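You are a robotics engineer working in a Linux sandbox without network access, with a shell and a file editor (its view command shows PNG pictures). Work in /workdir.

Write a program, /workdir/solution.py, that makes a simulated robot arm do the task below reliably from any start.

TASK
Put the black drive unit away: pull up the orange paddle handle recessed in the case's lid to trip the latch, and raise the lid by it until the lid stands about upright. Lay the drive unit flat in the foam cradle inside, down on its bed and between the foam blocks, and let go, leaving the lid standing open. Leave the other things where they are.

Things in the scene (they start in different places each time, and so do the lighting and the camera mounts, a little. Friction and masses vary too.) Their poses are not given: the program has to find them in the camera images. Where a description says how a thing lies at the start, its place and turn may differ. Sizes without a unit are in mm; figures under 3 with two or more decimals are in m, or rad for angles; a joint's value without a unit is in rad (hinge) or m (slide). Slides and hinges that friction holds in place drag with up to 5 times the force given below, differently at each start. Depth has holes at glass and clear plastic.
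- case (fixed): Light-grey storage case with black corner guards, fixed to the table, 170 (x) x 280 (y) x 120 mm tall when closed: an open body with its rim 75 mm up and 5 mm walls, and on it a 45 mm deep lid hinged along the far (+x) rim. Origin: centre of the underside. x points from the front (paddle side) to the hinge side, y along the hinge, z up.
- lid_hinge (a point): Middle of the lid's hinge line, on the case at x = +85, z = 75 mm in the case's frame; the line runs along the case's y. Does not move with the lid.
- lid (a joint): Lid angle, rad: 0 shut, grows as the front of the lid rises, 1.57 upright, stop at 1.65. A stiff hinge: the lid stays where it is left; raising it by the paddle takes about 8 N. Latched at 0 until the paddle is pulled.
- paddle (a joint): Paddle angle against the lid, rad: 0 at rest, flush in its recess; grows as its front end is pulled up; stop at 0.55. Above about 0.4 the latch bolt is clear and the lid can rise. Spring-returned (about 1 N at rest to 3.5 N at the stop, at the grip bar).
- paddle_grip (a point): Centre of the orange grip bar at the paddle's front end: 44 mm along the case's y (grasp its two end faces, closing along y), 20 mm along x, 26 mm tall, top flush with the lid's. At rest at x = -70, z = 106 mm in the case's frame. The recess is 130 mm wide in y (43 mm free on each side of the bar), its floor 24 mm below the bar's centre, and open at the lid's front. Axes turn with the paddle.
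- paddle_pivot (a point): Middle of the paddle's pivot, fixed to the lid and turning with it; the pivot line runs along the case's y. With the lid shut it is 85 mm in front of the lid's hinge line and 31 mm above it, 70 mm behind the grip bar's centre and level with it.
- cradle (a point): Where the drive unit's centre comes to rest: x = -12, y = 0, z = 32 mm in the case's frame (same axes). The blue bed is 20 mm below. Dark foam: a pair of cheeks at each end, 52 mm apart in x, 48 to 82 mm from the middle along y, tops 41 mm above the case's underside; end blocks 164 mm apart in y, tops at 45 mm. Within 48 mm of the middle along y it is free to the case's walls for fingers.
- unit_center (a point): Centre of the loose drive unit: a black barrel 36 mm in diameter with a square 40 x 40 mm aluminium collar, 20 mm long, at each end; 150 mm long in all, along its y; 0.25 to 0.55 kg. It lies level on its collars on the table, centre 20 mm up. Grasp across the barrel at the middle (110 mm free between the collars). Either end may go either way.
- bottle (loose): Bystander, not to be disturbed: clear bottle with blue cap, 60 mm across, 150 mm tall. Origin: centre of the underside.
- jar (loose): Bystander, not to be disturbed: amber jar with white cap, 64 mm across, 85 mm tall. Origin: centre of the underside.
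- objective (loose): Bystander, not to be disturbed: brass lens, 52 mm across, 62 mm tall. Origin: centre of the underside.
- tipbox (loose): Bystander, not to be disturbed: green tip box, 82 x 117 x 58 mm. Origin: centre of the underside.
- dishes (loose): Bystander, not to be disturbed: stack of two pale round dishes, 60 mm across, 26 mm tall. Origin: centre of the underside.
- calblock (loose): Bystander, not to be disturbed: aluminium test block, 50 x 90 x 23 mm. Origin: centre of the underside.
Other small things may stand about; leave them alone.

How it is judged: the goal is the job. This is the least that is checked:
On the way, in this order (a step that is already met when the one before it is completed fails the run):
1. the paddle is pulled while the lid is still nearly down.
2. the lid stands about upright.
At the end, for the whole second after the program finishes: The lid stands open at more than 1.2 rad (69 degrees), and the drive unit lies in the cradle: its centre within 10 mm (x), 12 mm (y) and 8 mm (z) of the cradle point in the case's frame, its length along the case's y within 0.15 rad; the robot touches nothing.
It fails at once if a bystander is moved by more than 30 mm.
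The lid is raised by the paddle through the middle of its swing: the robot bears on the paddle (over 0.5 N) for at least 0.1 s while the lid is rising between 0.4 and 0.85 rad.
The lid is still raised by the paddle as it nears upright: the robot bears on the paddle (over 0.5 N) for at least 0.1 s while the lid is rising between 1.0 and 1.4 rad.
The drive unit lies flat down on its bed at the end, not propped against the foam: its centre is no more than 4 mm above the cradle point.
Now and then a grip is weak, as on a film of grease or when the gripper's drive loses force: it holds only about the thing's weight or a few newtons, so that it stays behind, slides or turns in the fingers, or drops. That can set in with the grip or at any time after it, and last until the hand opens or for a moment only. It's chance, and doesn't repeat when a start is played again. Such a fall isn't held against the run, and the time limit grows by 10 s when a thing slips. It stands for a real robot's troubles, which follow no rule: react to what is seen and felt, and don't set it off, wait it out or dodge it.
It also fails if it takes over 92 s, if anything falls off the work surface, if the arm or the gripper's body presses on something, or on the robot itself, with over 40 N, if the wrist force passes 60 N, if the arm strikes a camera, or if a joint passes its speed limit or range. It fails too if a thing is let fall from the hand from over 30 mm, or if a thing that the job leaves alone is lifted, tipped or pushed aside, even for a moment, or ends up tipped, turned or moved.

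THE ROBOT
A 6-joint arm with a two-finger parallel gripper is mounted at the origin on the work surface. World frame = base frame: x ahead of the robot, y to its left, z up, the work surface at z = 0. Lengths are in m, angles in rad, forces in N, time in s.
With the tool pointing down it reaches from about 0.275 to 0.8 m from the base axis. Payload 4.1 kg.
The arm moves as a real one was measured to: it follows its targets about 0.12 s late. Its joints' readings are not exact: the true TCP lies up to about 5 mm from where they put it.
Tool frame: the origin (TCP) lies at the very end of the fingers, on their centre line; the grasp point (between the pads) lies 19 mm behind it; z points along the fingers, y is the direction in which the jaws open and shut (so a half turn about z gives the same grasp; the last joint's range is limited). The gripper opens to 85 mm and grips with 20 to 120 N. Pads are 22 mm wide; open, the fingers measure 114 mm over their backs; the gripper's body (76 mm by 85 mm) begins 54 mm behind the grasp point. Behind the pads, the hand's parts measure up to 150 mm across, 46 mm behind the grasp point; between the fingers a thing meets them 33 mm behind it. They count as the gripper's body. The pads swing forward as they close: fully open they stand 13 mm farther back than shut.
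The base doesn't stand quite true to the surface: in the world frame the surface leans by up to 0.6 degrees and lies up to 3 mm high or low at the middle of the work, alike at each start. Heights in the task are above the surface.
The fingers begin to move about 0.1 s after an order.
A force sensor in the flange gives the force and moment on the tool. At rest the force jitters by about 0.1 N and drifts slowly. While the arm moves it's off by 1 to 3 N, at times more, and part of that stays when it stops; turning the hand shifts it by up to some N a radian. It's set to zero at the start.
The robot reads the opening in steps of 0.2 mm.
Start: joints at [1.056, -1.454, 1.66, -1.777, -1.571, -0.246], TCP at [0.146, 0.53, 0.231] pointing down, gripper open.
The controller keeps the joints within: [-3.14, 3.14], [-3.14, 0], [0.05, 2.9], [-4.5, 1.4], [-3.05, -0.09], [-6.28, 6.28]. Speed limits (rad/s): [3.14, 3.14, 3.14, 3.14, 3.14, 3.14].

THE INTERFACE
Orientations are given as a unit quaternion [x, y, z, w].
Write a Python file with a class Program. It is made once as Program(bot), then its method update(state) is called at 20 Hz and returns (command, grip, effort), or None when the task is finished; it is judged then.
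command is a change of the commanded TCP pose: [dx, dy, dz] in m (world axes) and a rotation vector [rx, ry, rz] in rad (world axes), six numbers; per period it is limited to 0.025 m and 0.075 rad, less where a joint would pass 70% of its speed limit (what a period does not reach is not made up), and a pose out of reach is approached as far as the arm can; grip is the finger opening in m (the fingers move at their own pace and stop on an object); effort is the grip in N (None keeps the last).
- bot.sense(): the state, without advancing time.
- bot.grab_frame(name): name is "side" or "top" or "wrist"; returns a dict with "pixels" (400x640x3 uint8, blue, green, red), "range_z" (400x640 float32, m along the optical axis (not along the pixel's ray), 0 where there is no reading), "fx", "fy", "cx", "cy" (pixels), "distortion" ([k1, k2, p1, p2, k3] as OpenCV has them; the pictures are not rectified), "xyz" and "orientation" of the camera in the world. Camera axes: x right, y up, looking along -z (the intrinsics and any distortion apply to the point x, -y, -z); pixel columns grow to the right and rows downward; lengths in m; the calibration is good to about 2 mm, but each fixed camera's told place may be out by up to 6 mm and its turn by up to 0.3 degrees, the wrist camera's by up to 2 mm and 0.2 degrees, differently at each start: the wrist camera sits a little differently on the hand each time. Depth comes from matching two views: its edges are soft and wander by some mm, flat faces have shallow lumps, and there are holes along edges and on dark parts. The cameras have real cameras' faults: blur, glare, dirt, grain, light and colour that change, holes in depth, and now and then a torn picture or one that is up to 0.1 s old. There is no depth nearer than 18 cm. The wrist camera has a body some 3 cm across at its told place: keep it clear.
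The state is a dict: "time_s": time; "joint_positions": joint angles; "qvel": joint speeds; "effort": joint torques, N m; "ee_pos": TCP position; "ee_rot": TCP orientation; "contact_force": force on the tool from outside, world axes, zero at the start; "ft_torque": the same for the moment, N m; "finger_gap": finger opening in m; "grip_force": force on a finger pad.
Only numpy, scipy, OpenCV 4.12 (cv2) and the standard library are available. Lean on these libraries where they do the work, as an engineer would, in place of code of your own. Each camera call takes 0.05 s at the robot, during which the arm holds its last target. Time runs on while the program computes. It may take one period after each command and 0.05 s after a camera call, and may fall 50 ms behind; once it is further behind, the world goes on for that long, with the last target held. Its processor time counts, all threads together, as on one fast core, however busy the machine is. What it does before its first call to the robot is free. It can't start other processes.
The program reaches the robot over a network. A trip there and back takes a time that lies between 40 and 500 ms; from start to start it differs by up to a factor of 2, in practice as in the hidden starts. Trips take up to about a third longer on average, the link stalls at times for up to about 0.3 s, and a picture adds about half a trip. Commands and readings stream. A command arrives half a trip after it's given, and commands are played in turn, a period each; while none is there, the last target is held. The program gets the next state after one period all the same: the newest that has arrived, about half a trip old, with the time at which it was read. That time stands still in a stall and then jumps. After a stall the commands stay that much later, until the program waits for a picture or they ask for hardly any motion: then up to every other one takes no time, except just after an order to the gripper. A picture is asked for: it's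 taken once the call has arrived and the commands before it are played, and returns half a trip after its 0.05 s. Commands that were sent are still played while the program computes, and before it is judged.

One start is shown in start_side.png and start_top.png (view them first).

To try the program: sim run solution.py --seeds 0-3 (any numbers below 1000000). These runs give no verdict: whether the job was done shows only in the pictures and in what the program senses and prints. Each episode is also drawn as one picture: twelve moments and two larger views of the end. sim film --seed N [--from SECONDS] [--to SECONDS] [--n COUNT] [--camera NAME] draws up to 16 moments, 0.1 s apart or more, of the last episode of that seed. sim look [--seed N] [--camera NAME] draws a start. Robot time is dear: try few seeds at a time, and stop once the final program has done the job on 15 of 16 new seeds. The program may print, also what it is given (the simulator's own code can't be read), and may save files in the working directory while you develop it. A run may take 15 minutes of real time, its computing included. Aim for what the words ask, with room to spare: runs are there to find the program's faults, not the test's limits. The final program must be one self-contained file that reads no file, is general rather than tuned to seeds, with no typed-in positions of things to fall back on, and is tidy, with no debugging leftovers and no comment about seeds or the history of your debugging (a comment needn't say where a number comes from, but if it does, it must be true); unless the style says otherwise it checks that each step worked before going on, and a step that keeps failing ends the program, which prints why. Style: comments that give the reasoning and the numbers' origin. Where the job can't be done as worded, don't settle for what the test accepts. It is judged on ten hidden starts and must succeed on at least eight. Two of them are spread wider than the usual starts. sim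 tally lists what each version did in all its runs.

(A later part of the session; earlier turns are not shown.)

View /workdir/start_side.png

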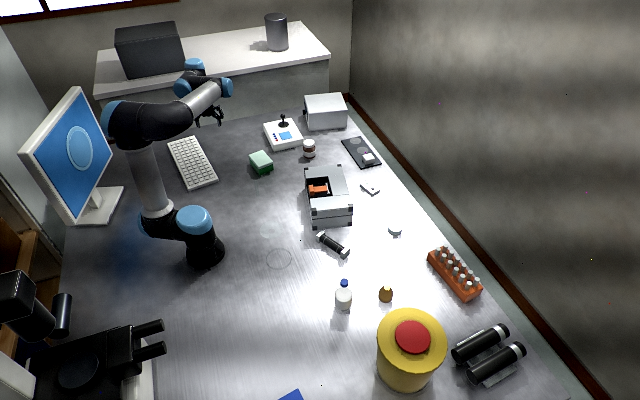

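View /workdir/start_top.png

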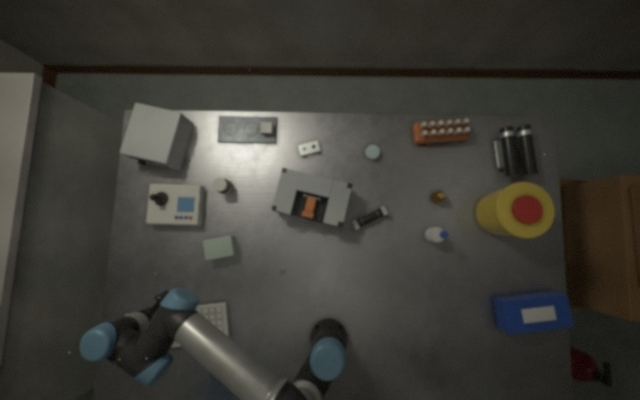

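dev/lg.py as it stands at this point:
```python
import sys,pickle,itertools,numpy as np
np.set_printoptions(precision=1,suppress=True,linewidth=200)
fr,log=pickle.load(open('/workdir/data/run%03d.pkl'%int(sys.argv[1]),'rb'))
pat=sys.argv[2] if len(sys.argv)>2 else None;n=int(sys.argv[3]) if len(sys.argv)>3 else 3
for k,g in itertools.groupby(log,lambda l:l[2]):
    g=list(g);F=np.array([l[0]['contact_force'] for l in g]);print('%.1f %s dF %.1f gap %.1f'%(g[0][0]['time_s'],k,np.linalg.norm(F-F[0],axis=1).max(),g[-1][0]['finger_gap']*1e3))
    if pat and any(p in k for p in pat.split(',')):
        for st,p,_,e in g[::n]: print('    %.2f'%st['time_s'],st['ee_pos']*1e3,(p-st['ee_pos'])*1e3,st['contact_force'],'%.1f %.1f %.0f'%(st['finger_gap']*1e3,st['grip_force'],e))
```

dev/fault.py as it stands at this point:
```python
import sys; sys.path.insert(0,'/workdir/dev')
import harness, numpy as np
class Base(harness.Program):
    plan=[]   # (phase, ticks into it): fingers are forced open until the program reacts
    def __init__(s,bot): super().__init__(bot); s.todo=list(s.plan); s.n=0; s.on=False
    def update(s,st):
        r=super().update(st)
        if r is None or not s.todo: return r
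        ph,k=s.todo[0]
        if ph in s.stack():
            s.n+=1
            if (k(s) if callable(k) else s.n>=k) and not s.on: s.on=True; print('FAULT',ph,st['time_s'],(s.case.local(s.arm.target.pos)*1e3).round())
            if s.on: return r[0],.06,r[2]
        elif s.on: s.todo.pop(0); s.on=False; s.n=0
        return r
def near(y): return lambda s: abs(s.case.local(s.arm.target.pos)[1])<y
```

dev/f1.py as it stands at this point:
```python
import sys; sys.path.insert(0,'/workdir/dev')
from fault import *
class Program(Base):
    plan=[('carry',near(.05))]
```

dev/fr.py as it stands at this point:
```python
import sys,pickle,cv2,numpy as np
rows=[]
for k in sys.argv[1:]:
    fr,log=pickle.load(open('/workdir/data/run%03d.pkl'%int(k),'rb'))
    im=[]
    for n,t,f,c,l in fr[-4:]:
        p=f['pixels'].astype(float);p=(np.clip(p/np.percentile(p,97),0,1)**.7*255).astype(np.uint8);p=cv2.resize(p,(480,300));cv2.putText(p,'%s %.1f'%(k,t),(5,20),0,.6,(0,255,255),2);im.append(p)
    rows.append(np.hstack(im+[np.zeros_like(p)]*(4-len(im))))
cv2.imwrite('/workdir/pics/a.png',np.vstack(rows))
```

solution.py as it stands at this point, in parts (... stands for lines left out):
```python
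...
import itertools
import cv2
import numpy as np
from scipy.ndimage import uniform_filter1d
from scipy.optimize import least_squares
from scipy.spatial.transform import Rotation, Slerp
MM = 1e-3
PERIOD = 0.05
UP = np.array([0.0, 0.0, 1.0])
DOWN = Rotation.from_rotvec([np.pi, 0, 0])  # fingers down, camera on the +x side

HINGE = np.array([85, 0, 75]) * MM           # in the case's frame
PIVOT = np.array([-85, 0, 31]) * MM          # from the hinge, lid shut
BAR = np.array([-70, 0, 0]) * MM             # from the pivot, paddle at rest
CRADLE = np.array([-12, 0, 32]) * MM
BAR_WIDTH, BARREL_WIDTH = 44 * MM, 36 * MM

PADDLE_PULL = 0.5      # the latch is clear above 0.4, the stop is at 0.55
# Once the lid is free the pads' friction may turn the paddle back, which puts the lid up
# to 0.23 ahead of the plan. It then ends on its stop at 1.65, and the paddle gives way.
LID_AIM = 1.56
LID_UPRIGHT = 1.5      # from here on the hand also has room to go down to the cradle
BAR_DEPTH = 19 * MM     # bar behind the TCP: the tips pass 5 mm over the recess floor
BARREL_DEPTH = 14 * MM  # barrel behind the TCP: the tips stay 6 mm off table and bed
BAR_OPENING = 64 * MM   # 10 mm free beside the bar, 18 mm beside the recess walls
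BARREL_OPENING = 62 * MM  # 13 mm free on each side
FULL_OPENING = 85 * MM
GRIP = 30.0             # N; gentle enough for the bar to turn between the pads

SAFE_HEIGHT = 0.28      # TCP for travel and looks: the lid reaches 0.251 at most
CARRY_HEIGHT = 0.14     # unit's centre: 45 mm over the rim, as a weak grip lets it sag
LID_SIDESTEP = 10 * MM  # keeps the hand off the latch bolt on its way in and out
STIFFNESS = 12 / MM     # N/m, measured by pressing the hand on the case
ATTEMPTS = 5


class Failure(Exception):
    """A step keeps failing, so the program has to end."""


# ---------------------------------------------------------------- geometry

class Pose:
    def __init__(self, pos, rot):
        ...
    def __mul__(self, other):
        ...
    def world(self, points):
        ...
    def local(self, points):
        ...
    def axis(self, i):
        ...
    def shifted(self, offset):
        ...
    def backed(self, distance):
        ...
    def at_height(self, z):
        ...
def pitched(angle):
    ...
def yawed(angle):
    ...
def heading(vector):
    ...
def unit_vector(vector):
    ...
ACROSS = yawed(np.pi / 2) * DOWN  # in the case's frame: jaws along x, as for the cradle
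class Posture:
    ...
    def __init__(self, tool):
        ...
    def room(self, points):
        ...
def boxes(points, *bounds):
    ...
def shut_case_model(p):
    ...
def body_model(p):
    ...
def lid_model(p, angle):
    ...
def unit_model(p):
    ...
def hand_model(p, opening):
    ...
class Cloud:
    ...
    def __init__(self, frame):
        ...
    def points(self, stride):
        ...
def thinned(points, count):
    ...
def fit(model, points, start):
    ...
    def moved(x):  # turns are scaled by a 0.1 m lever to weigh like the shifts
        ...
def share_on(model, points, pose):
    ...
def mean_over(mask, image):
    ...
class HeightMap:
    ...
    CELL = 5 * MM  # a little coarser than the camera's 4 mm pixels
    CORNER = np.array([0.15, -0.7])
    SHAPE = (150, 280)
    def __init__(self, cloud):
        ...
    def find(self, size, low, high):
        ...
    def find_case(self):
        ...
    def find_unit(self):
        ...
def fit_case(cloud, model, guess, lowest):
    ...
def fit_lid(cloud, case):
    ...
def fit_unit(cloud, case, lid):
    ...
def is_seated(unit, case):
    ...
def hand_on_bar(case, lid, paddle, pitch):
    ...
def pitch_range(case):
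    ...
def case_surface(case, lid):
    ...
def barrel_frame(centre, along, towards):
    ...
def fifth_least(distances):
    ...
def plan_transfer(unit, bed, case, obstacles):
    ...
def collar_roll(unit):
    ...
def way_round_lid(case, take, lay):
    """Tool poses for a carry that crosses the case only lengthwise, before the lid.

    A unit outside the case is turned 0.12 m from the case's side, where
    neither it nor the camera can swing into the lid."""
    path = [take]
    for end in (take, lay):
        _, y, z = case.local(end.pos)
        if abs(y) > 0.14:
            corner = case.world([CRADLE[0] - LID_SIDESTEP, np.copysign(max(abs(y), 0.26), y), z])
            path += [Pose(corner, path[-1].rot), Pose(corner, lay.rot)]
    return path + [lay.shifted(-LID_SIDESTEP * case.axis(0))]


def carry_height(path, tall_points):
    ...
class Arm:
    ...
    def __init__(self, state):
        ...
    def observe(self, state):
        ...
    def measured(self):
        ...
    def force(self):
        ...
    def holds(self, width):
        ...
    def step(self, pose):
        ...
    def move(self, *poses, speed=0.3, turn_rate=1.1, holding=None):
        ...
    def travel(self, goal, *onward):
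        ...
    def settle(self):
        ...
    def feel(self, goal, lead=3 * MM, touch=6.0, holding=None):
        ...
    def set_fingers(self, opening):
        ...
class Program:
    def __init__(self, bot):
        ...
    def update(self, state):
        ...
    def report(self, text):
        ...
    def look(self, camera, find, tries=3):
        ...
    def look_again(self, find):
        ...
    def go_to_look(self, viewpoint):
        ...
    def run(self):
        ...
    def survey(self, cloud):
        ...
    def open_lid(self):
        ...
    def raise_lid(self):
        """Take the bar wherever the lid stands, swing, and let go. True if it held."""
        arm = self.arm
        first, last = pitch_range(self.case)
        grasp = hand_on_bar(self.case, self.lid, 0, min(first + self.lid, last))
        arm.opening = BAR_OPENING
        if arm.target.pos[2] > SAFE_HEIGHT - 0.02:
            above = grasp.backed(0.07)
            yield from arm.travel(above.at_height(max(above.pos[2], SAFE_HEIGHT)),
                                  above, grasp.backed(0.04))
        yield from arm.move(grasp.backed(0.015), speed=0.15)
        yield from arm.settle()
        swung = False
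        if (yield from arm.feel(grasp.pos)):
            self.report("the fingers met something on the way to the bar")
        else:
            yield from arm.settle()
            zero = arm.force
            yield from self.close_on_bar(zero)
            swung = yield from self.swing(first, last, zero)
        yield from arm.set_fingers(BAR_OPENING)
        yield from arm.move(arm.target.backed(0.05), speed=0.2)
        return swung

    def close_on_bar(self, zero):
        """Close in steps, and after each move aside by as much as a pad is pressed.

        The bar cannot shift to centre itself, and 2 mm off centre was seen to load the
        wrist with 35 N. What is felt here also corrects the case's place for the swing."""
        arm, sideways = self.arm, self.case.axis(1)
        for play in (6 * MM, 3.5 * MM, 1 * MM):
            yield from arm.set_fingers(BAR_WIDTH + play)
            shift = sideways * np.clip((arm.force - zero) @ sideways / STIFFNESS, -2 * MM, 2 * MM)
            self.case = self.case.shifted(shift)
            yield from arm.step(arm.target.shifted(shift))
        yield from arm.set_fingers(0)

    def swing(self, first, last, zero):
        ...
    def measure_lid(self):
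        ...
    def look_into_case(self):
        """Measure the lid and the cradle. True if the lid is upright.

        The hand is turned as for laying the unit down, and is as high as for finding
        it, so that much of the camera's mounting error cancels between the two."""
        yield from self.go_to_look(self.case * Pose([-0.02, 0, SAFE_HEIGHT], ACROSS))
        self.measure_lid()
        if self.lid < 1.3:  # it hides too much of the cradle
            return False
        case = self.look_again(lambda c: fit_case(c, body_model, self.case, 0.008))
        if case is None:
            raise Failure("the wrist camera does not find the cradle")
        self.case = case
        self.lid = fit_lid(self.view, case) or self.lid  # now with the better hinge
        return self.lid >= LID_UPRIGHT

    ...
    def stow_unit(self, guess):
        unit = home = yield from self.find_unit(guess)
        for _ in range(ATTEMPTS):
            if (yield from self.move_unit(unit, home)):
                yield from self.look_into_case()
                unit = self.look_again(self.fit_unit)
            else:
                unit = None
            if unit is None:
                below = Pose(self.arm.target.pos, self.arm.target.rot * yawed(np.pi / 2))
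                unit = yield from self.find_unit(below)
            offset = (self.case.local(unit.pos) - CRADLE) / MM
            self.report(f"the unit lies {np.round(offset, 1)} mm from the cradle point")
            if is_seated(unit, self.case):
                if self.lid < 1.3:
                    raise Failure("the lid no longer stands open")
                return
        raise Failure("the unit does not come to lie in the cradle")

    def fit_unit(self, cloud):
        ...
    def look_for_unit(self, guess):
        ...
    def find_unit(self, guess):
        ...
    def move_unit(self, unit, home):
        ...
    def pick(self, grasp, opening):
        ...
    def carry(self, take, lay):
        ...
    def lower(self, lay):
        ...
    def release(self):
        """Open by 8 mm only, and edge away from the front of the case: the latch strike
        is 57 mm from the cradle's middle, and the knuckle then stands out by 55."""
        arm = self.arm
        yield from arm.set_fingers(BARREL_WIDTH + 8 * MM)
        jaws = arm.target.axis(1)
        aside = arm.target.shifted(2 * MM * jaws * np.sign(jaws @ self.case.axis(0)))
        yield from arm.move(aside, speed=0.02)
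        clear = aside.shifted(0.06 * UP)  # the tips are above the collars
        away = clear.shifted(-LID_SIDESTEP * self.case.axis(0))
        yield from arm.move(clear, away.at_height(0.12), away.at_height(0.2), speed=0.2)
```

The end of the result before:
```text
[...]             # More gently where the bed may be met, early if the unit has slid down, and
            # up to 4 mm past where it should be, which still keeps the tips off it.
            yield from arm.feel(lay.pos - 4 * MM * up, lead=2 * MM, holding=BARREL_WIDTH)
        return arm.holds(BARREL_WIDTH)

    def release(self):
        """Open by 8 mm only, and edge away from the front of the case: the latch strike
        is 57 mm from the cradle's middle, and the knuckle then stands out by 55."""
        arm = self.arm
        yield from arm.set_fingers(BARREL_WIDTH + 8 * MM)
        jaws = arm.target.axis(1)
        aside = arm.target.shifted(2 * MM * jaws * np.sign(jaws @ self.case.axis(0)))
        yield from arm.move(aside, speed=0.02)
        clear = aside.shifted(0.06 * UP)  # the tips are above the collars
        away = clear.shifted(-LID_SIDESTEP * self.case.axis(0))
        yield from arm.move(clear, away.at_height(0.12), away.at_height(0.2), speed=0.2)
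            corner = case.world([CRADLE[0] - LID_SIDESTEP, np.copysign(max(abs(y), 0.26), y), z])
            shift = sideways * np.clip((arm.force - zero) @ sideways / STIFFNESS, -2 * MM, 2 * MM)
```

```bash
cd /workdir; python3 dev/lg.py 27 carry 2 | awk '$1>54.5 && $1<56.5'; echo; python3 dev/lg.py 28 carry 2 | awk '$1>49 && $1<51'
python3 - <<'E'
s=open('solution.py').read()
def rep(a,b):
    global s
    assert s.count(a)==1,a
    s=s.replace(a,b)
i=s.index("PADDLE_PULL = 0.5");j=s.index("ATTEMPTS = 5")
s=s[:i]+'''PADDLE_PULL = 0.5         # the latch is clear above 0.4, the stop is at 0.55
# Once the lid is free the pads' friction may turn the paddle back, which puts the lid up
# to 0.23 ahead of the plan. It then ends on its stop at 1.65, and the paddle gives way.
LID_AIM = 1.56
LID_UPRIGHT = 1.5         # from here on the hand also has room to go down to the cradle
LID_OPEN = 1.3            # the cradle is in view; the task's least at the end is 1.2

BAR_DEPTH = 19 * MM       # bar behind the TCP: the tips pass some 5 mm over the recess floor
BARREL_DEPTH = 14 * MM    # barrel behind the TCP, which stays 6 mm off table and bed
BAR_OPENING = 64 * MM     # 10 mm free beside the bar, 18 mm beside the recess walls
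BARREL_OPENING = 62 * MM  # 13 mm free on each side
FULL_OPENING = 85 * MM
GRIP = 30.0               # N; gentle enough for the bar to turn between the pads

SAFE_HEIGHT = 0.28        # TCP for travel and looks: the lid reaches 0.251 at most
CARRY_HEIGHT = 0.14       # unit's centre: collars 45 mm over the rim, in case it sags
LID_SIDESTEP = 10 * MM    # keeps the hand off the latch bolt on its way in and out
STIFFNESS = 12 / MM       # N/m, of the arm; from force and lag with the unit on its bed
'''+s[j:]
rep("        if self.lid < 1.3:  # it hides too much of the cradle\n","        if self.lid < LID_OPEN:\n")
rep("                if self.lid < 1.3:\n","                if self.lid < LID_OPEN:\n")
rep("""        The bar cannot shift to centre itself, and 2 mm off centre was seen to load the
        wrist with 35 N. What is felt here also corrects the case's place for the swing.""","""        The bar cannot shift to centre itself, so each mm off centre would load the wrist
        with 12 N or more. What is felt also corrects the case's place for the swing.""")
rep("""            shift = sideways * np.clip((arm.force - zero) @ sideways / STIFFNESS, -2 * MM, 2 * MM)
""","""            pressed = (arm.force - zero) @ sideways / STIFFNESS
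            shift = sideways * np.clip(pressed, -2 * MM, 2 * MM)
""")
rep("""            corner = case.world([CRADLE[0] - LID_SIDESTEP, np.copysign(max(abs(y), 0.26), y), z])
""","""            beside = np.copysign(max(abs(y), 0.26), y)
            corner = case.world([CRADLE[0] - LID_SIDESTEP, beside, z])
""")
rep("        if arm.target.pos[2] > SAFE_HEIGHT - 0.02:\n","        if arm.target.pos[2] > SAFE_HEIGHT - 0.02:  # the first look is already in line\n")
rep("""        \"\"\"Open by 8 mm only, and edge away from the front of the case: the latch strike
        is 57 mm from the cradle's middle, and the knuckle then stands out by 55.\"\"\"""","""        \"\"\"Let go and leave the case.

        The latch strike is 57 mm from the cradle's middle, and opened by 8 mm a knuckle
        stands out by about 55. So open no more, and edge away from it before rising.\"\"\"""")
open('solution.py','w').write(s)
E
sed -n 325,610p solution.py
mk(){ printf "import sys; sys.path.insert(0,'/workdir/dev')\nfrom fault import *\nclass Program(Base):\n    plan=$2\n" > dev/f$1.py; }
mk 1 "[('carry',near(.035))]"; sim run dev/f1.py --seeds 26-27
```

```text
54.6 move_unit/pick/set_fingers dF 8.4 gap 35.0
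55.2 move_unit/carry/move dF 8.7 gap 34.6
    55.18 [433.   97.5   3.5] [-0.2  0.   0.8] [ 0.3 -1.1  4.2] 35.0 29.7 30
    55.28 [433.   97.5   3.4] [-0.2  0.   5.8] [ 0.7 -1.2  2.5] 35.0 29.9 30
    55.39 [433.   97.5   3.5] [-0.2  0.  14.8] [ 1.5 -1.3  1.2] 35.0 29.8 30
    55.49 [432.5  97.5   4.5] [ 0.2 -0.  26.8] [-0.2 -1.1 -3. ] 35.0 28.8 30
    55.58 [432.5  97.6   8.1] [ 0.3 -0.  40.2] [-0.6 -0.3 -4.4] 35.0 24.8 30
    55.69 [432.5  97.5  17.6] [ 0.2 -0.  48.6] [-0.8 -1.1 -2.6] 35.0 19.3 30
55.8 find_unit/look_for_unit/go_to_look/move dF 9.9 gap 0.0

49.1 stow_unit/move_unit/pick/set_fingers dF 2.2 gap 35.0
49.7 stow_unit/move_unit/carry/move dF 7.0 gap 35.0
    49.67 [ 526.  -117.5    7.5] [-0.2  0.1  0.8] [-0.5  0.6  4. ] 35.0 30.3 30
    49.77 [ 526.  -117.5    7.5] [-0.1  0.1  5.8] [-0.2  0.4  3.8] 35.0 29.8 30
    49.90 [ 526.  -117.5    7.5] [-0.1  0.1 14.8] [-0.3  0.4  3.7] 35.0 29.8 30
    49.98 [ 525.8 -117.4    7.6] [ 0.1 -0.  27.7] [-0.7  0.4 -2. ] 35.0 29.4 30
    50.10 [ 525.6 -117.3   11.1] [ 0.3 -0.1 41.2] [ 0.   0.1 -2.7] 35.0 27.0 30
    50.17 [ 525.6 -117.3   15.5] [ 0.3 -0.1 54.8] [ 0.  -0.1 -2.3] 35.0 24.3 30
50.3 stow_unit/find_unit/look_for_unit/go_to_look/move dF 8.9 gap 0.0
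    p = thinned(p[(np.abs(p[:, 1]) < 0.14) & (p[:, 2] > 0.085)
                  & (radius > 0.06) & (radius < 0.18)], 600)
    if len(p) < 100:
        return None
    angles = np.arange(0, 1.68, 0.01)
    misfit = [np.minimum(np.abs(lid_model(p, a)), 5 * MM).mean() for a in angles]
    return angles[np.argmin(misfit)] if min(misfit) < 3 * MM else None


def fit_unit(cloud, case, lid):
    """The unit's pose wherever it lies in the picture, level or not, or None.

    What is neither table nor case is split into lumps, and the model tried on each."""
    grid, loose = cloud.grid[::2, ::2], cloud.solid[::2, ::2].copy()
    loose &= (grid - case.pos) @ case.axis(2) > 0.015
    p = case.local(grid[loose])
    loose[loose] = np.minimum(body_model(p), lid_model(p, lid)) > 5 * MM
    bridged = cv2.morphologyEx(loose.astype(np.uint8), cv2.MORPH_CLOSE, np.ones((3, 3)))
    count, labels = cv2.connectedComponents(bridged)
    best_share, best = 0.85, None  # measured: the unit over 0.95, other things under 0.75
    for label in range(1, count):
        lump = grid[loose & (labels == label)]
        if len(lump) < 300:
            continue
        centre = lump.mean(0)
        along = np.linalg.eigh(np.cov(lump.T))[1][:, 2]
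        if not 0.11 < np.ptp(lump @ along) < 0.3 or abs(along[2]) > 0.9:
            continue
        side = unit_vector(np.cross(along, UP))
        rot = Rotation.from_matrix(np.c_[side, along, np.cross(side, along)])
        for roll in (0, np.pi / 4):  # after a fall the collars may stand on an edge
            # The visible side's centroid is some 15 mm above the axis.
            pose = fit(unit_model, thinned(lump, 700),
                       Pose(centre - 0.015 * UP, rot * pitched(roll)))
            near = lump[unit_model(pose.local(lump)) < 0.015]
            if len(near) < 300:
                continue
            share = share_on(unit_model, near, pose)
            slices = np.histogram(pose.local(near)[:, 1], 15, (-0.075, 0.075))[0]
            if share > best_share and np.sum(slices > 5) >= 14:
                best_share, best = share, pose
    return best


def is_seated(unit, case):
    """Between the foam blocks (6 and 7 mm of play), level and down on the bed."""
    off = np.abs(case.local(unit.pos) - CRADLE)
    along = np.abs(case.rot.inv().apply(unit.axis(1)))
    return bool(np.all(off < np.array([8, 9, 3]) * MM) and along[0] < 0.1 and along[2] < 0.04)


# ---------------------------------------------------------------- planning

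def hand_on_bar(case, lid, paddle, pitch):
    """The tool pose that holds the bar at given lid and paddle angles."""
    bar = HINGE + pitched(lid).apply(PIVOT + pitched(paddle).apply(BAR))
    return (case * Pose(bar, pitched(pitch) * DOWN)).backed(-BAR_DEPTH)


def pitch_range(case):
    """The hand's pitch at the start and end of the swing.

    Paddle and lid turn by 2 rad together, far more than the arm can follow. The hand
    starts leaning back and turns with the paddle until the latch is clear; after that
    the bar turns between the pads. The elbow is kept well away from both its ends."""
    first = next((a for a in np.arange(-0.55, 0, 0.05)
                  if Posture(hand_on_bar(case, 0, 0, a).backed(0.09)).elbow < 2.65), 0.0)
    last = next((a for a in np.arange(first + 0.6, -0.5, -0.05)
                 if Posture(hand_on_bar(case, LID_AIM, PADDLE_PULL, a)
                            .at_height(SAFE_HEIGHT)).elbow > 0.6), -0.5)
    return min(first, last), last


def case_surface(case, lid):
    """Points on the open case, also where no camera has seen it."""
    p = np.mgrid[-90:140:6, -144:146:6, 0:256:6].reshape(3, -1).T * MM
    return case.world(p[np.abs(np.minimum(body_model(p), lid_model(p, lid)) + 2 * MM) < 3 * MM])


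def barrel_frame(centre, along, towards):
    """A frame at the unit's centre like a tool's: x along the barrel, z downwards."""
    x = along if along @ towards >= 0 else -along
    z = unit_vector((x @ UP) * x - UP)
    return Pose(centre, Rotation.from_matrix(np.c_[x, np.cross(z, x), z]))


def fifth_least(distances):
    """The clearance, such that a few stray points don't count."""
    return np.partition(distances, 4)[4] if len(distances) > 4 else np.inf


def plan_transfer(unit, bed, case, obstacles):
    """The plainest grasp across the barrel that has room where the unit lies and on `bed`.

    Returns the tool poses for taking and for laying down, and the opening; or None.
    Usually that is upright, wide open and at the middle. But with the fingers at the
    table the wrist's housing is lower than the lid's top, so beside the lid the hand
    may have to lean along the barrel; and after a fall a wall may crowd the fingers."""
    obstacles = obstacles[unit_model(unit.local(obstacles)) > 8 * MM]
    near = obstacles[np.linalg.norm((obstacles - unit.pos)[:, :2], axis=1) < 0.22]
    high = obstacles[obstacles[:, 2] > 0.1]
    best_room, best = 0.0, None
    for flip, lean in itertools.product((1, -1), (0, 0.15, -0.15, 0.3, -0.3, 0.4, -0.4)):
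        source = barrel_frame(unit.pos, unit.axis(1), flip * case.axis(1))
        sink = barrel_frame(bed.pos, bed.axis(1), source.axis(0))
        for slide in (0, 0.015, -0.015, 0.03, -0.03):  # off the middle, short of the collars
            hold = Pose([slide, 0, 0], pitched(lean)).backed(-BARREL_DEPTH)
            take, lay = source * hold, sink * hold
            # The arm is modelled more roughly than the hand, so it gets 8 mm more.
            arm_room = min(fifth_least(Posture(p).room(high)) for p in (take, lay)) - 8 * MM
            if arm_room <= best_room:
                continue
            for opening, shift in ((BARREL_OPENING, 0), (0.05, 0), (0.048, 0.003),
                                   (0.048, -0.003)):
                tool = take.shifted(shift * take.axis(1))
                room = min(arm_room, fifth_least(hand_model(tool.local(near), opening)))
                if room > 4 * MM:
                    return tool, lay, opening
                if room > best_room:
                    best_room, best = room, (tool, lay, opening)
    return best


def collar_roll(unit):
    """How far the collars are turned from lying flat, 0 to pi/4."""
    rise = np.abs([unit.axis(0) @ UP, unit.axis(2) @ UP])
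    return np.arctan2(rise.min(), rise.max())


def way_round_lid(case, take, lay):
    """Tool poses for a carry that crosses the case only lengthwise, before the lid.

    A unit outside the case is turned 0.12 m from the case's side, where
    neither it nor the camera can swing into the lid."""
    path = [take]
    for end in (take, lay):
        _, y, z = case.local(end.pos)
        if abs(y) > 0.14:
            beside = np.copysign(max(abs(y), 0.26), y)
            corner = case.world([CRADLE[0] - LID_SIDESTEP, beside, z])
            path += [Pose(corner, path[-1].rot), Pose(corner, lay.rot)]
    return path + [lay.shifted(-LID_SIDESTEP * case.axis(0))]


def carry_height(path, tall_points):
    """As low as may be, in case the unit drops, but over whatever stands by the path."""
    track = np.vstack([np.linspace(a.pos, b.pos, 10) for a, b in zip(path, path[1:])])
    distance = np.linalg.norm(tall_points[:, None, :2] - track[None, :, :2], axis=2)
    heights = np.sort(tall_points[distance.min(1) < 0.11, 2])  # unit's sweep + 30 mm
    return max(CARRY_HEIGHT, heights[-3] + 0.05) if len(heights) >= 3 else CARRY_HEIGHT


# ---------------------------------------------------------------- the arm

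class Arm:
    """Motions, as generators of commands. Keeps track of the commanded tool pose."""

    def __init__(self, state):
        self.state, self.fresh = state, True
        self.target = self.measured
        self.opening, self.effort = FULL_OPENING, GRIP

    def observe(self, state):
        self.fresh = state["time_s"] > self.state["time_s"]  # not so while the link stalls
        self.state = state

    @property
    def measured(self):
        return Pose(self.state["ee_pos"], Rotation.from_quat(self.state["ee_rot"]))

    @property
    def force(self):
        return np.array(self.state["contact_force"])

    def holds(self, width):
        return abs(self.state["finger_gap"] - width) < 3 * MM

    def step(self, pose):
        turn = (pose.rot * self.target.rot.inv()).as_rotvec()
        command = np.r_[pose.pos - self.target.pos, turn]
        self.target = pose
        yield command, self.opening, self.effort

    def move(self, *poses, speed=0.3, turn_rate=1.1, holding=None):
        """Pass through poses, with corners and ends rounded over 0.4 s.

        Stops and returns False if a thing of width `holding` leaves the fingers."""
        poses = [self.target, *poses]
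        times = np.cumsum([0] + [
            max(np.linalg.norm(b.pos - a.pos) / speed,
                (b.rot * a.rot.inv()).magnitude() / turn_rate, PERIOD)
            for a, b in zip(poses, poses[1:])])
        ticks = np.clip(np.arange(-4, times[-1] / PERIOD + 5) * PERIOD, 0, times[-1])
        places = np.array([np.interp(ticks, times, column)
                           for column in np.array([p.pos for p in poses]).T]).T
        turns = Slerp(times, Rotation.concatenate([p.rot for p in poses]))(ticks).as_quat()
        turns[1:] *= np.cumprod(np.sign(np.sum(turns[1:] * turns[:-1], axis=1)))[:, None]
        for row in uniform_filter1d(np.c_[places, turns], 9, axis=0, mode="nearest")[1:]:
            if holding and not self.holds(holding):
                return False
            yield from self.step(Pose(row[:3], Rotation.from_quat(row[3:])))
        return True

    def travel(self, goal, *onward):
        """Go to a pose at a safe height, round the base and not across it."""
        start = self.target
        lift = start.at_height(max(start.pos[2], SAFE_HEIGHT))
        shares = np.linspace(0, 1, 6)[1:]
        ends = (start.pos, goal.pos)
        radii = np.interp(shares, (0, 1), [np.hypot(*p[:2]) for p in ends])
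        azimuths = np.interp(shares, (0, 1), [heading(p) for p in ends])
        heights = np.interp(shares, (0, 1), (lift.pos[2], goal.pos[2]))
        turns = Slerp((0, 1), Rotation.concatenate([start.rot, goal.rot]))(shares)
        arc = [Pose([r * np.cos(a), r * np.sin(a), z], rot)
               for r, a, z, rot in zip(radii, azimuths, heights, turns)]
        yield from self.move(lift, *arc, *onward)
        yield from self.settle()

    def settle(self):
        """Wait until the arm is seen at rest on its target."""
        for _ in range(40):  # 2 s covers the longest trip, a stall and the arm's lag
            yield from self.step(self.target)
            still = np.abs(self.state["qvel"]).max() < 0.01
            if still and np.linalg.norm(self.state["ee_pos"] - self.target.pos) < 1.5 * MM:
                return
        # The controller has dropped some motion, or something is in the way.
        self.target = self.measured

    def feel(self, goal, lead=3 * MM, touch=6.0, holding=None):
        """Creep in a straight line to a place; stops and returns True on touching.

        Readings come too late to stop a fast move, so the target is never more than
        `lead` ahead of the arm's last known place. That holds the force to about
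        lead * STIFFNESS however slow the link is. A touch is a change in force since
        the outset; the sensor's offset wanders by some 3 N in motion, so twice that."""
        start, zero = self.target, self.force
        length = np.linalg.norm(goal - start.pos)
        direction, sent = (goal - start.pos) / length, 0.0
        while not holding or self.holds(holding):
            reached = (self.state["ee_pos"] - start.pos) @ direction
            if np.linalg.norm(self.force - zero) > touch:
                yield from self.step(start.shifted(direction * min(sent, reached)))
                return True
            if sent >= length:
                break
            sent = min(length, sent + lead / 4, max(sent + 0.02 * MM, reached + lead))
            yield from self.step(start.shifted(direction * sent))
        return False

    def set_fingers(self, opening):
        """Order an opening and wait until the fingers have come to rest."""
        self.opening, self.effort = opening, GRIP
        gaps = [self.state["finger_gap"]]
        for _ in range(50):
            yield from self.step(self.target)
            if self.fresh:
                gaps.append(self.state["finger_gap"])
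            # An order shows in the readings within 0.8 s, however little it moves them.
            begun = (abs(gaps[-1] - gaps[0]) > MM or abs(gaps[-1] - opening) < 0.5 * MM
                     or len(gaps) > 0.8 / PERIOD)
            if begun and len(gaps) > 3 and np.ptp(gaps[-3:]) < 0.3 * MM:
                return


# ---------------------------------------------------------------- the job

class Program:
    def __init__(self, bot):
        self.bot = bot
        self.arm = Arm(bot.sense())
        self.park = self.arm.target  # the start pose, clear of the top camera's view
        self.case = None
        self.lid = 0.0
        self.view = None             # the latest picture
        self.tall_points = None      # whatever stands high enough to be in a carry's way
        self.job = self.run()

    def update(self, state):
        self.arm.observe(state)
        try:
            return next(self.job, None)
        except Failure as reason:
            print(f"Giving up: {reason}.")
            return None

    def report(self, text):
seed 26: ran (56.26 s, 0.76 s of it while the program computed)
  peaks (forces smoothed over 0.04 s; joint_speed as a share of its limit): {'wrist_N': 23.64, 'joint_speed': 0.36}
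  printed:
    FAULT carry 32.3833 [-22. -35. 126.]
     32.9 s: the unit has slipped out of the fingers
     35.1 s: the unit lies [  1.4 -15.7  17. ] mm from the cradle point
     54.3 s: the unit lies [ 0.7 -1.2 -0.4] mm from the cradle point
     54.3 s: done: the unit lies in the cradle, the lid at 1.66 rad
    log 30
seed 27: ran (35.3 s, 0.64 s of it while the program computed)
  peaks (forces smoothed over 0.04 s; joint_speed as a share of its limit): {'wrist_N': 17.8, 'joint_speed': 0.45}
  printed:
    FAULT carry 31.3833 [-21.  27. 125.]
     31.7 s: the unit has slipped out of the fingers
     33.7 s: the unit lies [-3.4 -0.1 -0.4] mm from the cradle point
     33.7 s: done: the unit lies in the cradle, the lid at 1.62 rad
    log 29
seed 26 drawn, picture: /workdir/pics/film_48_26.png
seed 27 drawn, picture: /workdir/pics/film_48_27.png
2 run
```

```bash
cd /workdir; md5sum solution.py; sim run solution.py --seeds 1000-1007 | grep -v "printed"
```

```text
c4e08320cf8a422023df0b6572885e7d  solution.py
seed 1000: ran (50.03 s, 0.81 s of it while the program computed)
  peaks (forces smoothed over 0.04 s; joint_speed as a share of its limit): {'wrist_N': 16.14, 'joint_speed': 0.38}
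     28.6 s: the unit has slipped out of the fingers
     30.5 s: the unit lies [-131.9  413.2  -11.6] mm from the cradle point
     48.3 s: the unit lies [ 1.7 -1.2 -0.3] mm from the cradle point
     48.3 s: done: the unit lies in the cradle, the lid at 1.66 rad
seed 1001: ran (42.93 s, 0.73 s of it while the program computed)
  peaks (forces smoothed over 0.04 s; joint_speed as a share of its limit): {'wrist_N': 18.76, 'joint_speed': 0.37}
     41.2 s: the unit lies [ 2.6  0.9 -0.4] mm from the cradle point
     41.2 s: done: the unit lies in the cradle, the lid at 1.63 rad
seed 1002: ran (44.43 s, 0.77 s of it while the program computed)
  peaks (forces smoothed over 0.04 s; joint_speed as a share of its limit): {'wrist_N': 24.45, 'joint_speed': 0.51}
     42.6 s: the unit lies [ 1.5 -0.  -0.4] mm from the cradle point
     42.6 s: done: the unit lies in the cradle, the lid at 1.53 rad
seed 1003: ran (40.68 s, 0.66 s of it while the program computed)
  peaks (forces smoothed over 0.04 s; joint_speed as a share of its limit): {'wrist_N': 21.52, 'joint_speed': 0.37}
     39.0 s: the unit lies [ 1.1 -0.2 -0.3] mm from the cradle point
     39.0 s: done: the unit lies in the cradle, the lid at 1.64 rad
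seed 1004: ran (58.36 s, 0.88 s of it while the program computed)
  peaks (forces smoothed over 0.04 s; joint_speed as a share of its limit): {'wrist_N': 26.2, 'joint_speed': 0.38}
     28.4 s: the unit has slipped out of the fingers
     30.4 s: the unit lies [  33.4 -339.9  -13.1] mm from the cradle point
     35.7 s: the unit has slipped out of the fingers
     37.8 s: the unit lies [  33.5 -339.   -13.2] mm from the cradle point
     56.5 s: the unit lies [ 1.3  1.1 -0.4] mm from the cradle point
     56.5 s: done: the unit lies in the cradle, the lid at 1.53 rad
seed 1005: ran (42.98 s, 0.73 s of it while the program computed)
  peaks (forces smoothed over 0.04 s; joint_speed as a share of its limit): {'wrist_N': 25.5, 'joint_speed': 0.35}
     41.3 s: the unit lies [ 1.6  0.5 -0.5] mm from the cradle point
     41.3 s: done: the unit lies in the cradle, the lid at 1.66 rad
seed 1006: ran (42.88 s, 0.77 s of it while the program computed)
  peaks (forces smoothed over 0.04 s; joint_speed as a share of its limit): {'wrist_N': 16.52, 'joint_speed': 0.38}
     41.1 s: the unit lies [ 0.5 -0.1 -0.3] mm from the cradle point
     41.1 s: done: the unit lies in the cradle, the lid at 1.66 rad
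seed 1007: ran (43.93 s, 0.69 s of it while the program computed)
  peaks (forces smoothed over 0.04 s; joint_speed as a share of its limit): {'wrist_N': 25.2, 'joint_speed': 0.38}
     42.1 s: the unit lies [ 0.2  0.7 -0.4] mm from the cradle point
     42.1 s: done: the unit lies in the cradle, the lid at 1.66 rad
seed 1000 drawn, picture: /workdir/pics/film_56_1000.png
seed 1001 drawn, picture: /workdir/pics/film_56_1001.png
seed 1002 drawn, picture: /workdir/pics/film_56_1002.png
seed 1003 drawn, picture: /workdir/pics/film_56_1003.png
seed 1004 drawn, picture: /workdir/pics/film_56_1004.png
seed 1005 drawn, picture: /workdir/pics/film_56_1005.png
seed 1006 drawn, picture: /workdir/pics/film_56_1006.png
seed 1007 drawn, picture: /workdir/pics/film_56_1007.png
8 run
```

```bash
cd /workdir; sim run solution.py --seeds 1008-1015 | grep -v -e "printed" -e drawn; python3 - <<'E'
import cv2,glob,numpy as np
ims=[]
for s in range(1000,1016):
    im=cv2.imread(glob.glob(f'/workdir/pics/film_*_{s}.png')[0]);e=cv2.resize(im[675:],(640,240));cv2.putText(e,str(s),(5,40),0,.7,(0,255,255),2);ims.append(e)
ims+=[np.zeros_like(e)]*2
cv2.imwrite('/workdir/pics/a.png',np.vstack([np.hstack(ims[i:i+3]) for i in range(0,18,3)]))
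E
sim tally; md5sum solution.py
```

View /workdir/pics/a.png

```text
seed 1008: ran (42.14 s, 0.64 s of it while the program computed)
  peaks (forces smoothed over 0.04 s; joint_speed as a share of its limit): {'wrist_N': 22.48, 'joint_speed': 0.39}
     40.4 s: the unit lies [-0.3  1.3 -0.4] mm from the cradle point
     40.4 s: done: the unit lies in the cradle, the lid at 1.66 rad
seed 1009: ran (42.42 s, 0.66 s of it while the program computed)
  peaks (forces smoothed over 0.04 s; joint_speed as a share of its limit): {'wrist_N': 19.84, 'joint_speed': 0.34}
     40.6 s: the unit lies [-0.3  0.4 -0.2] mm from the cradle point
     40.6 s: done: the unit lies in the cradle, the lid at 1.66 rad
seed 1010: ran (44.51 s, 0.69 s of it while the program computed)
  peaks (forces smoothed over 0.04 s; joint_speed as a share of its limit): {'wrist_N': 16.61, 'joint_speed': 0.38}
     42.7 s: the unit lies [ 1.7  0.9 -0.4] mm from the cradle point
     42.7 s: done: the unit lies in the cradle, the lid at 1.66 rad
seed 1011: ran (45.12 s, 0.72 s of it while the program computed)
  peaks (forces smoothed over 0.04 s; joint_speed as a share of its limit): {'wrist_N': 24.53, 'joint_speed': 0.52}
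     43.3 s: the unit lies [ 1.5 -0.4 -0.4] mm from the cradle point
     43.3 s: done: the unit lies in the cradle, the lid at 1.66 rad
seed 1012: ran (44.71 s, 0.66 s of it while the program computed)
  peaks (forces smoothed over 0.04 s; joint_speed as a share of its limit): {'wrist_N': 29.64, 'joint_speed': 0.37}
     42.8 s: the unit lies [-0.2 -1.4 -0.6] mm from the cradle point
     42.8 s: done: the unit lies in the cradle, the lid at 1.66 rad
seed 1013: ran (41.22 s, 0.73 s of it while the program computed)
  peaks (forces smoothed over 0.04 s; joint_speed as a share of its limit): {'wrist_N': 24.42, 'joint_speed': 0.35}
     39.5 s: the unit lies [ 0.9 -0.4 -0.6] mm from the cradle point
     39.5 s: done: the unit lies in the cradle, the lid at 1.63 rad
seed 1014: ran (46.21 s, 0.7 s of it while the program computed)
  peaks (forces smoothed over 0.04 s; joint_speed as a share of its limit): {'wrist_N': 19.86, 'joint_speed': 0.4}
     44.4 s: the unit lies [ 0.9 -0.4 -0.2] mm from the cradle point
     44.4 s: done: the unit lies in the cradle, the lid at 1.65 rad
seed 1015: ran (43.99 s, 0.65 s of it while the program computed)
  peaks (forces smoothed over 0.04 s; joint_speed as a share of its limit): {'wrist_N': 22.51, 'joint_speed': 0.38}
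     42.2 s: the unit lies [ 2.7  1.1 -0.2] mm from the cradle point
     42.2 s: done: the unit lies in the cradle, the lid at 1.66 rad
8 run
versions 1-4: 36 runs
version 5, dev/f1.py: 1 runs, on seeds 4; peak wrist force 26 N, highest fall 12 mm, largest shift of a thing to be left alone 0 mm
version 6, dev/f2.py: 1 runs, on seeds 5; peak wrist force 25 N, highest fall 41 mm, largest shift of a thing to be left alone 0 mm
version 7, dev/f3.py: 1 runs, on seeds 6; peak wrist force 24 N, highest fall 69 mm, largest shift of a thing to be left alone 0 mm
version 8, dev/f4.py: 1 runs, on seeds 7; peak wrist force 19 N, highest fall 54 mm, largest shift of a thing to be left alone 0 mm
version 9, dev/f1.py: 1 runs, on seeds 6; peak wrist force 27 N, highest fall 36 mm, largest shift of a thing to be left alone 0 mm
version 10, dev/f2.py: 1 runs, on seeds 7; peak wrist force 19 N, highest fall 13 mm, largest shift of a thing to be left alone 0 mm
version 11, dev/f3.py: 1 runs, on seeds 8; peak wrist force 25 N, highest fall 16 mm, largest shift of a thing to be left alone 0 mm
version 12, dev/f4.py: 1 runs, on seeds 9; peak wrist force 35 N, highest fall 39 mm, largest shift of a thing to be left alone 0 mm
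version 13, dev/f5.py: 1 runs, on seeds 24; peak wrist force 28 N, highest fall 34 mm, largest shift of a thing to be left alone 0 mm
version 14, dev/f6.py: 1 runs, on seeds 25; peak wrist force 21 N, highest fall 22 mm, largest shift of a thing to be left alone 0 mm
version 15, dev/f1.py: 2 runs, on seeds 26-27; peak wrist force 24 N, highest fall 60 mm, largest shift of a thing to be left alone 0 mm
version 16, solution.py as it stands: 16 runs, on seeds 1000-1015; peak wrist force 30 N, highest fall 63 mm, largest shift of a thing to be left alone 0 mm
c4e08320cf8a422023df0b6572885e7d  solution.py
```

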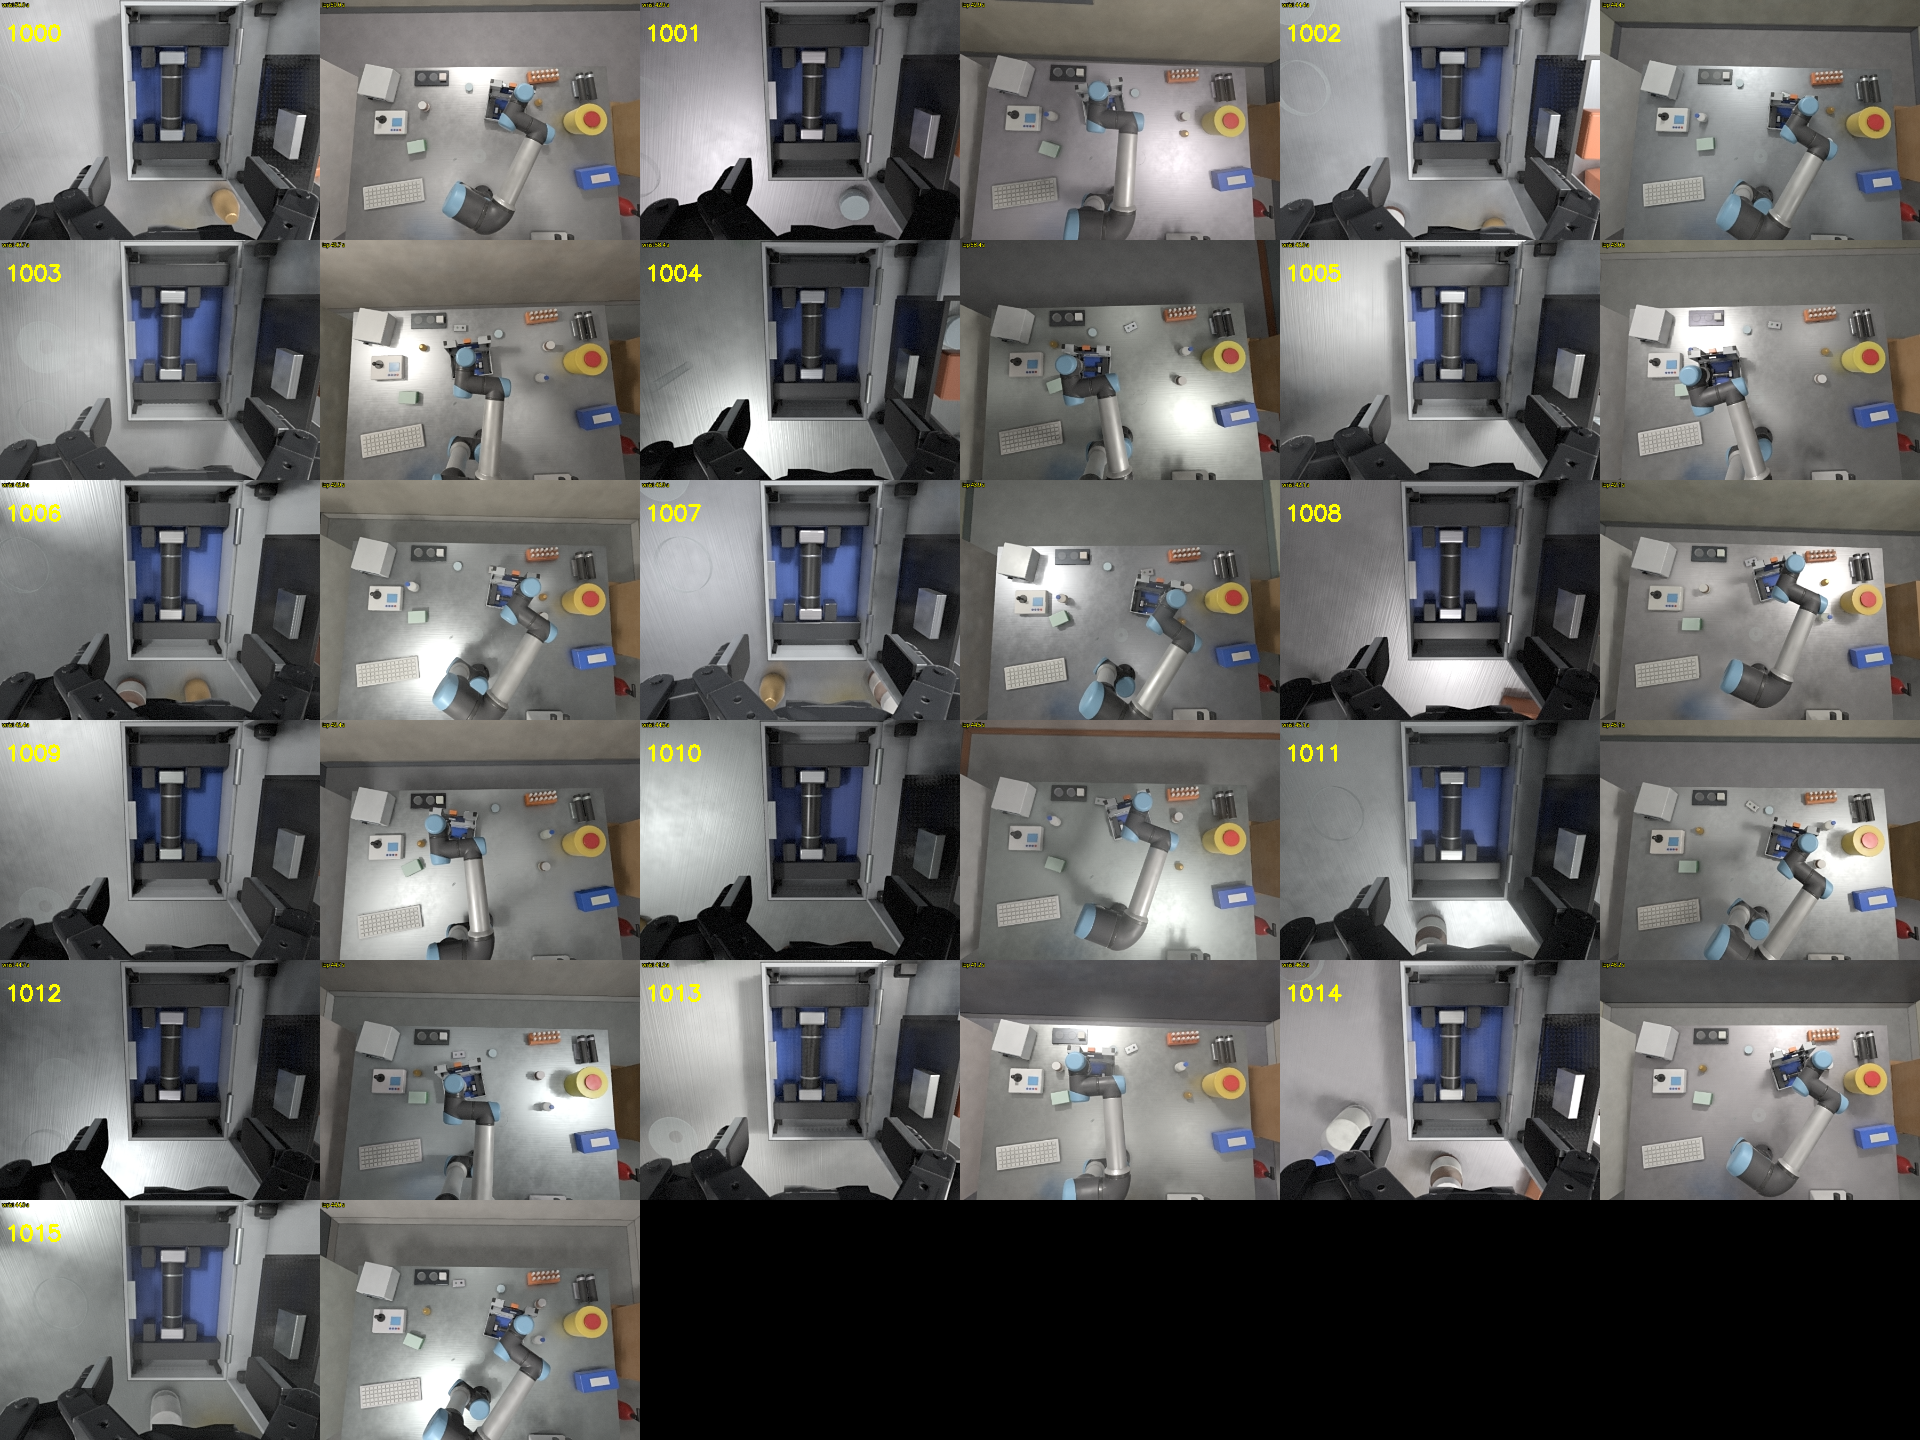

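```bash
cd /workdir; a=$(sim film --seed 1000 --from 27.6 --to 29.1 --n 16 --camera wrist | awk '{print $2}'); b=$(sim film --seed 1004 --from 27.4 --to 28.9 --n 16 --camera wrist| awk '{print $2}'); c=$(sim film --seed 1004 --from 34.7 --to 36.2 --n 16 --camera wrist| awk '{print $2}'); python3 -c "
import cv2,numpy as np
i=[cv2.resize(cv2.imread(f),(960,720)) for f in '$a $b $c'.split()]
cv2.imwrite('pics/a.png',np.vstack([np.hstack(i[:2]),np.hstack([i[2],0*i[2]])]))"
```

View /workdir/pics/a.png

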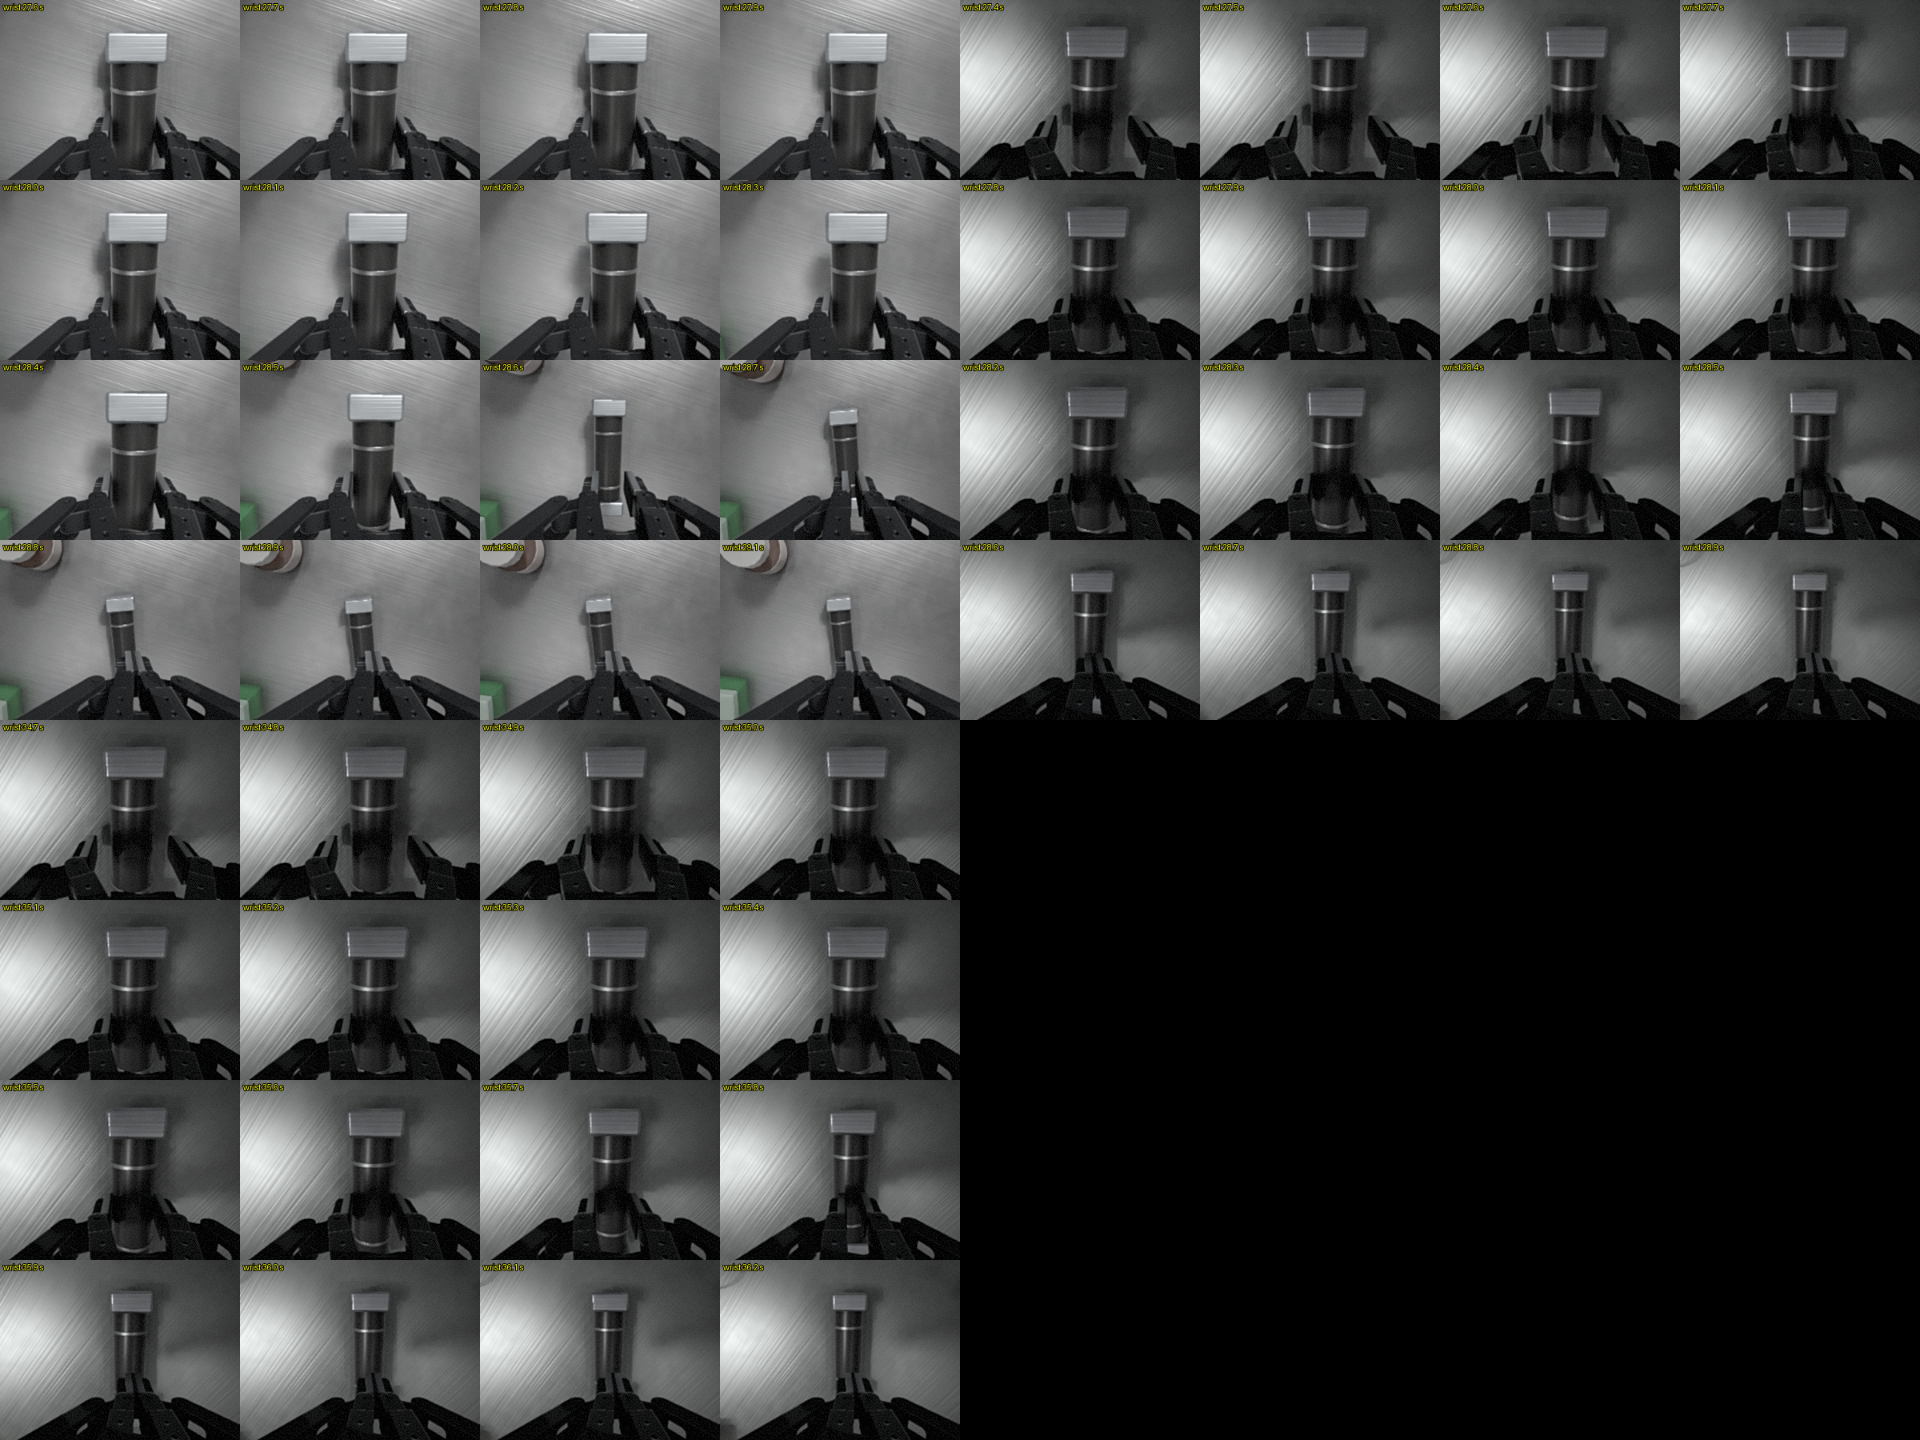

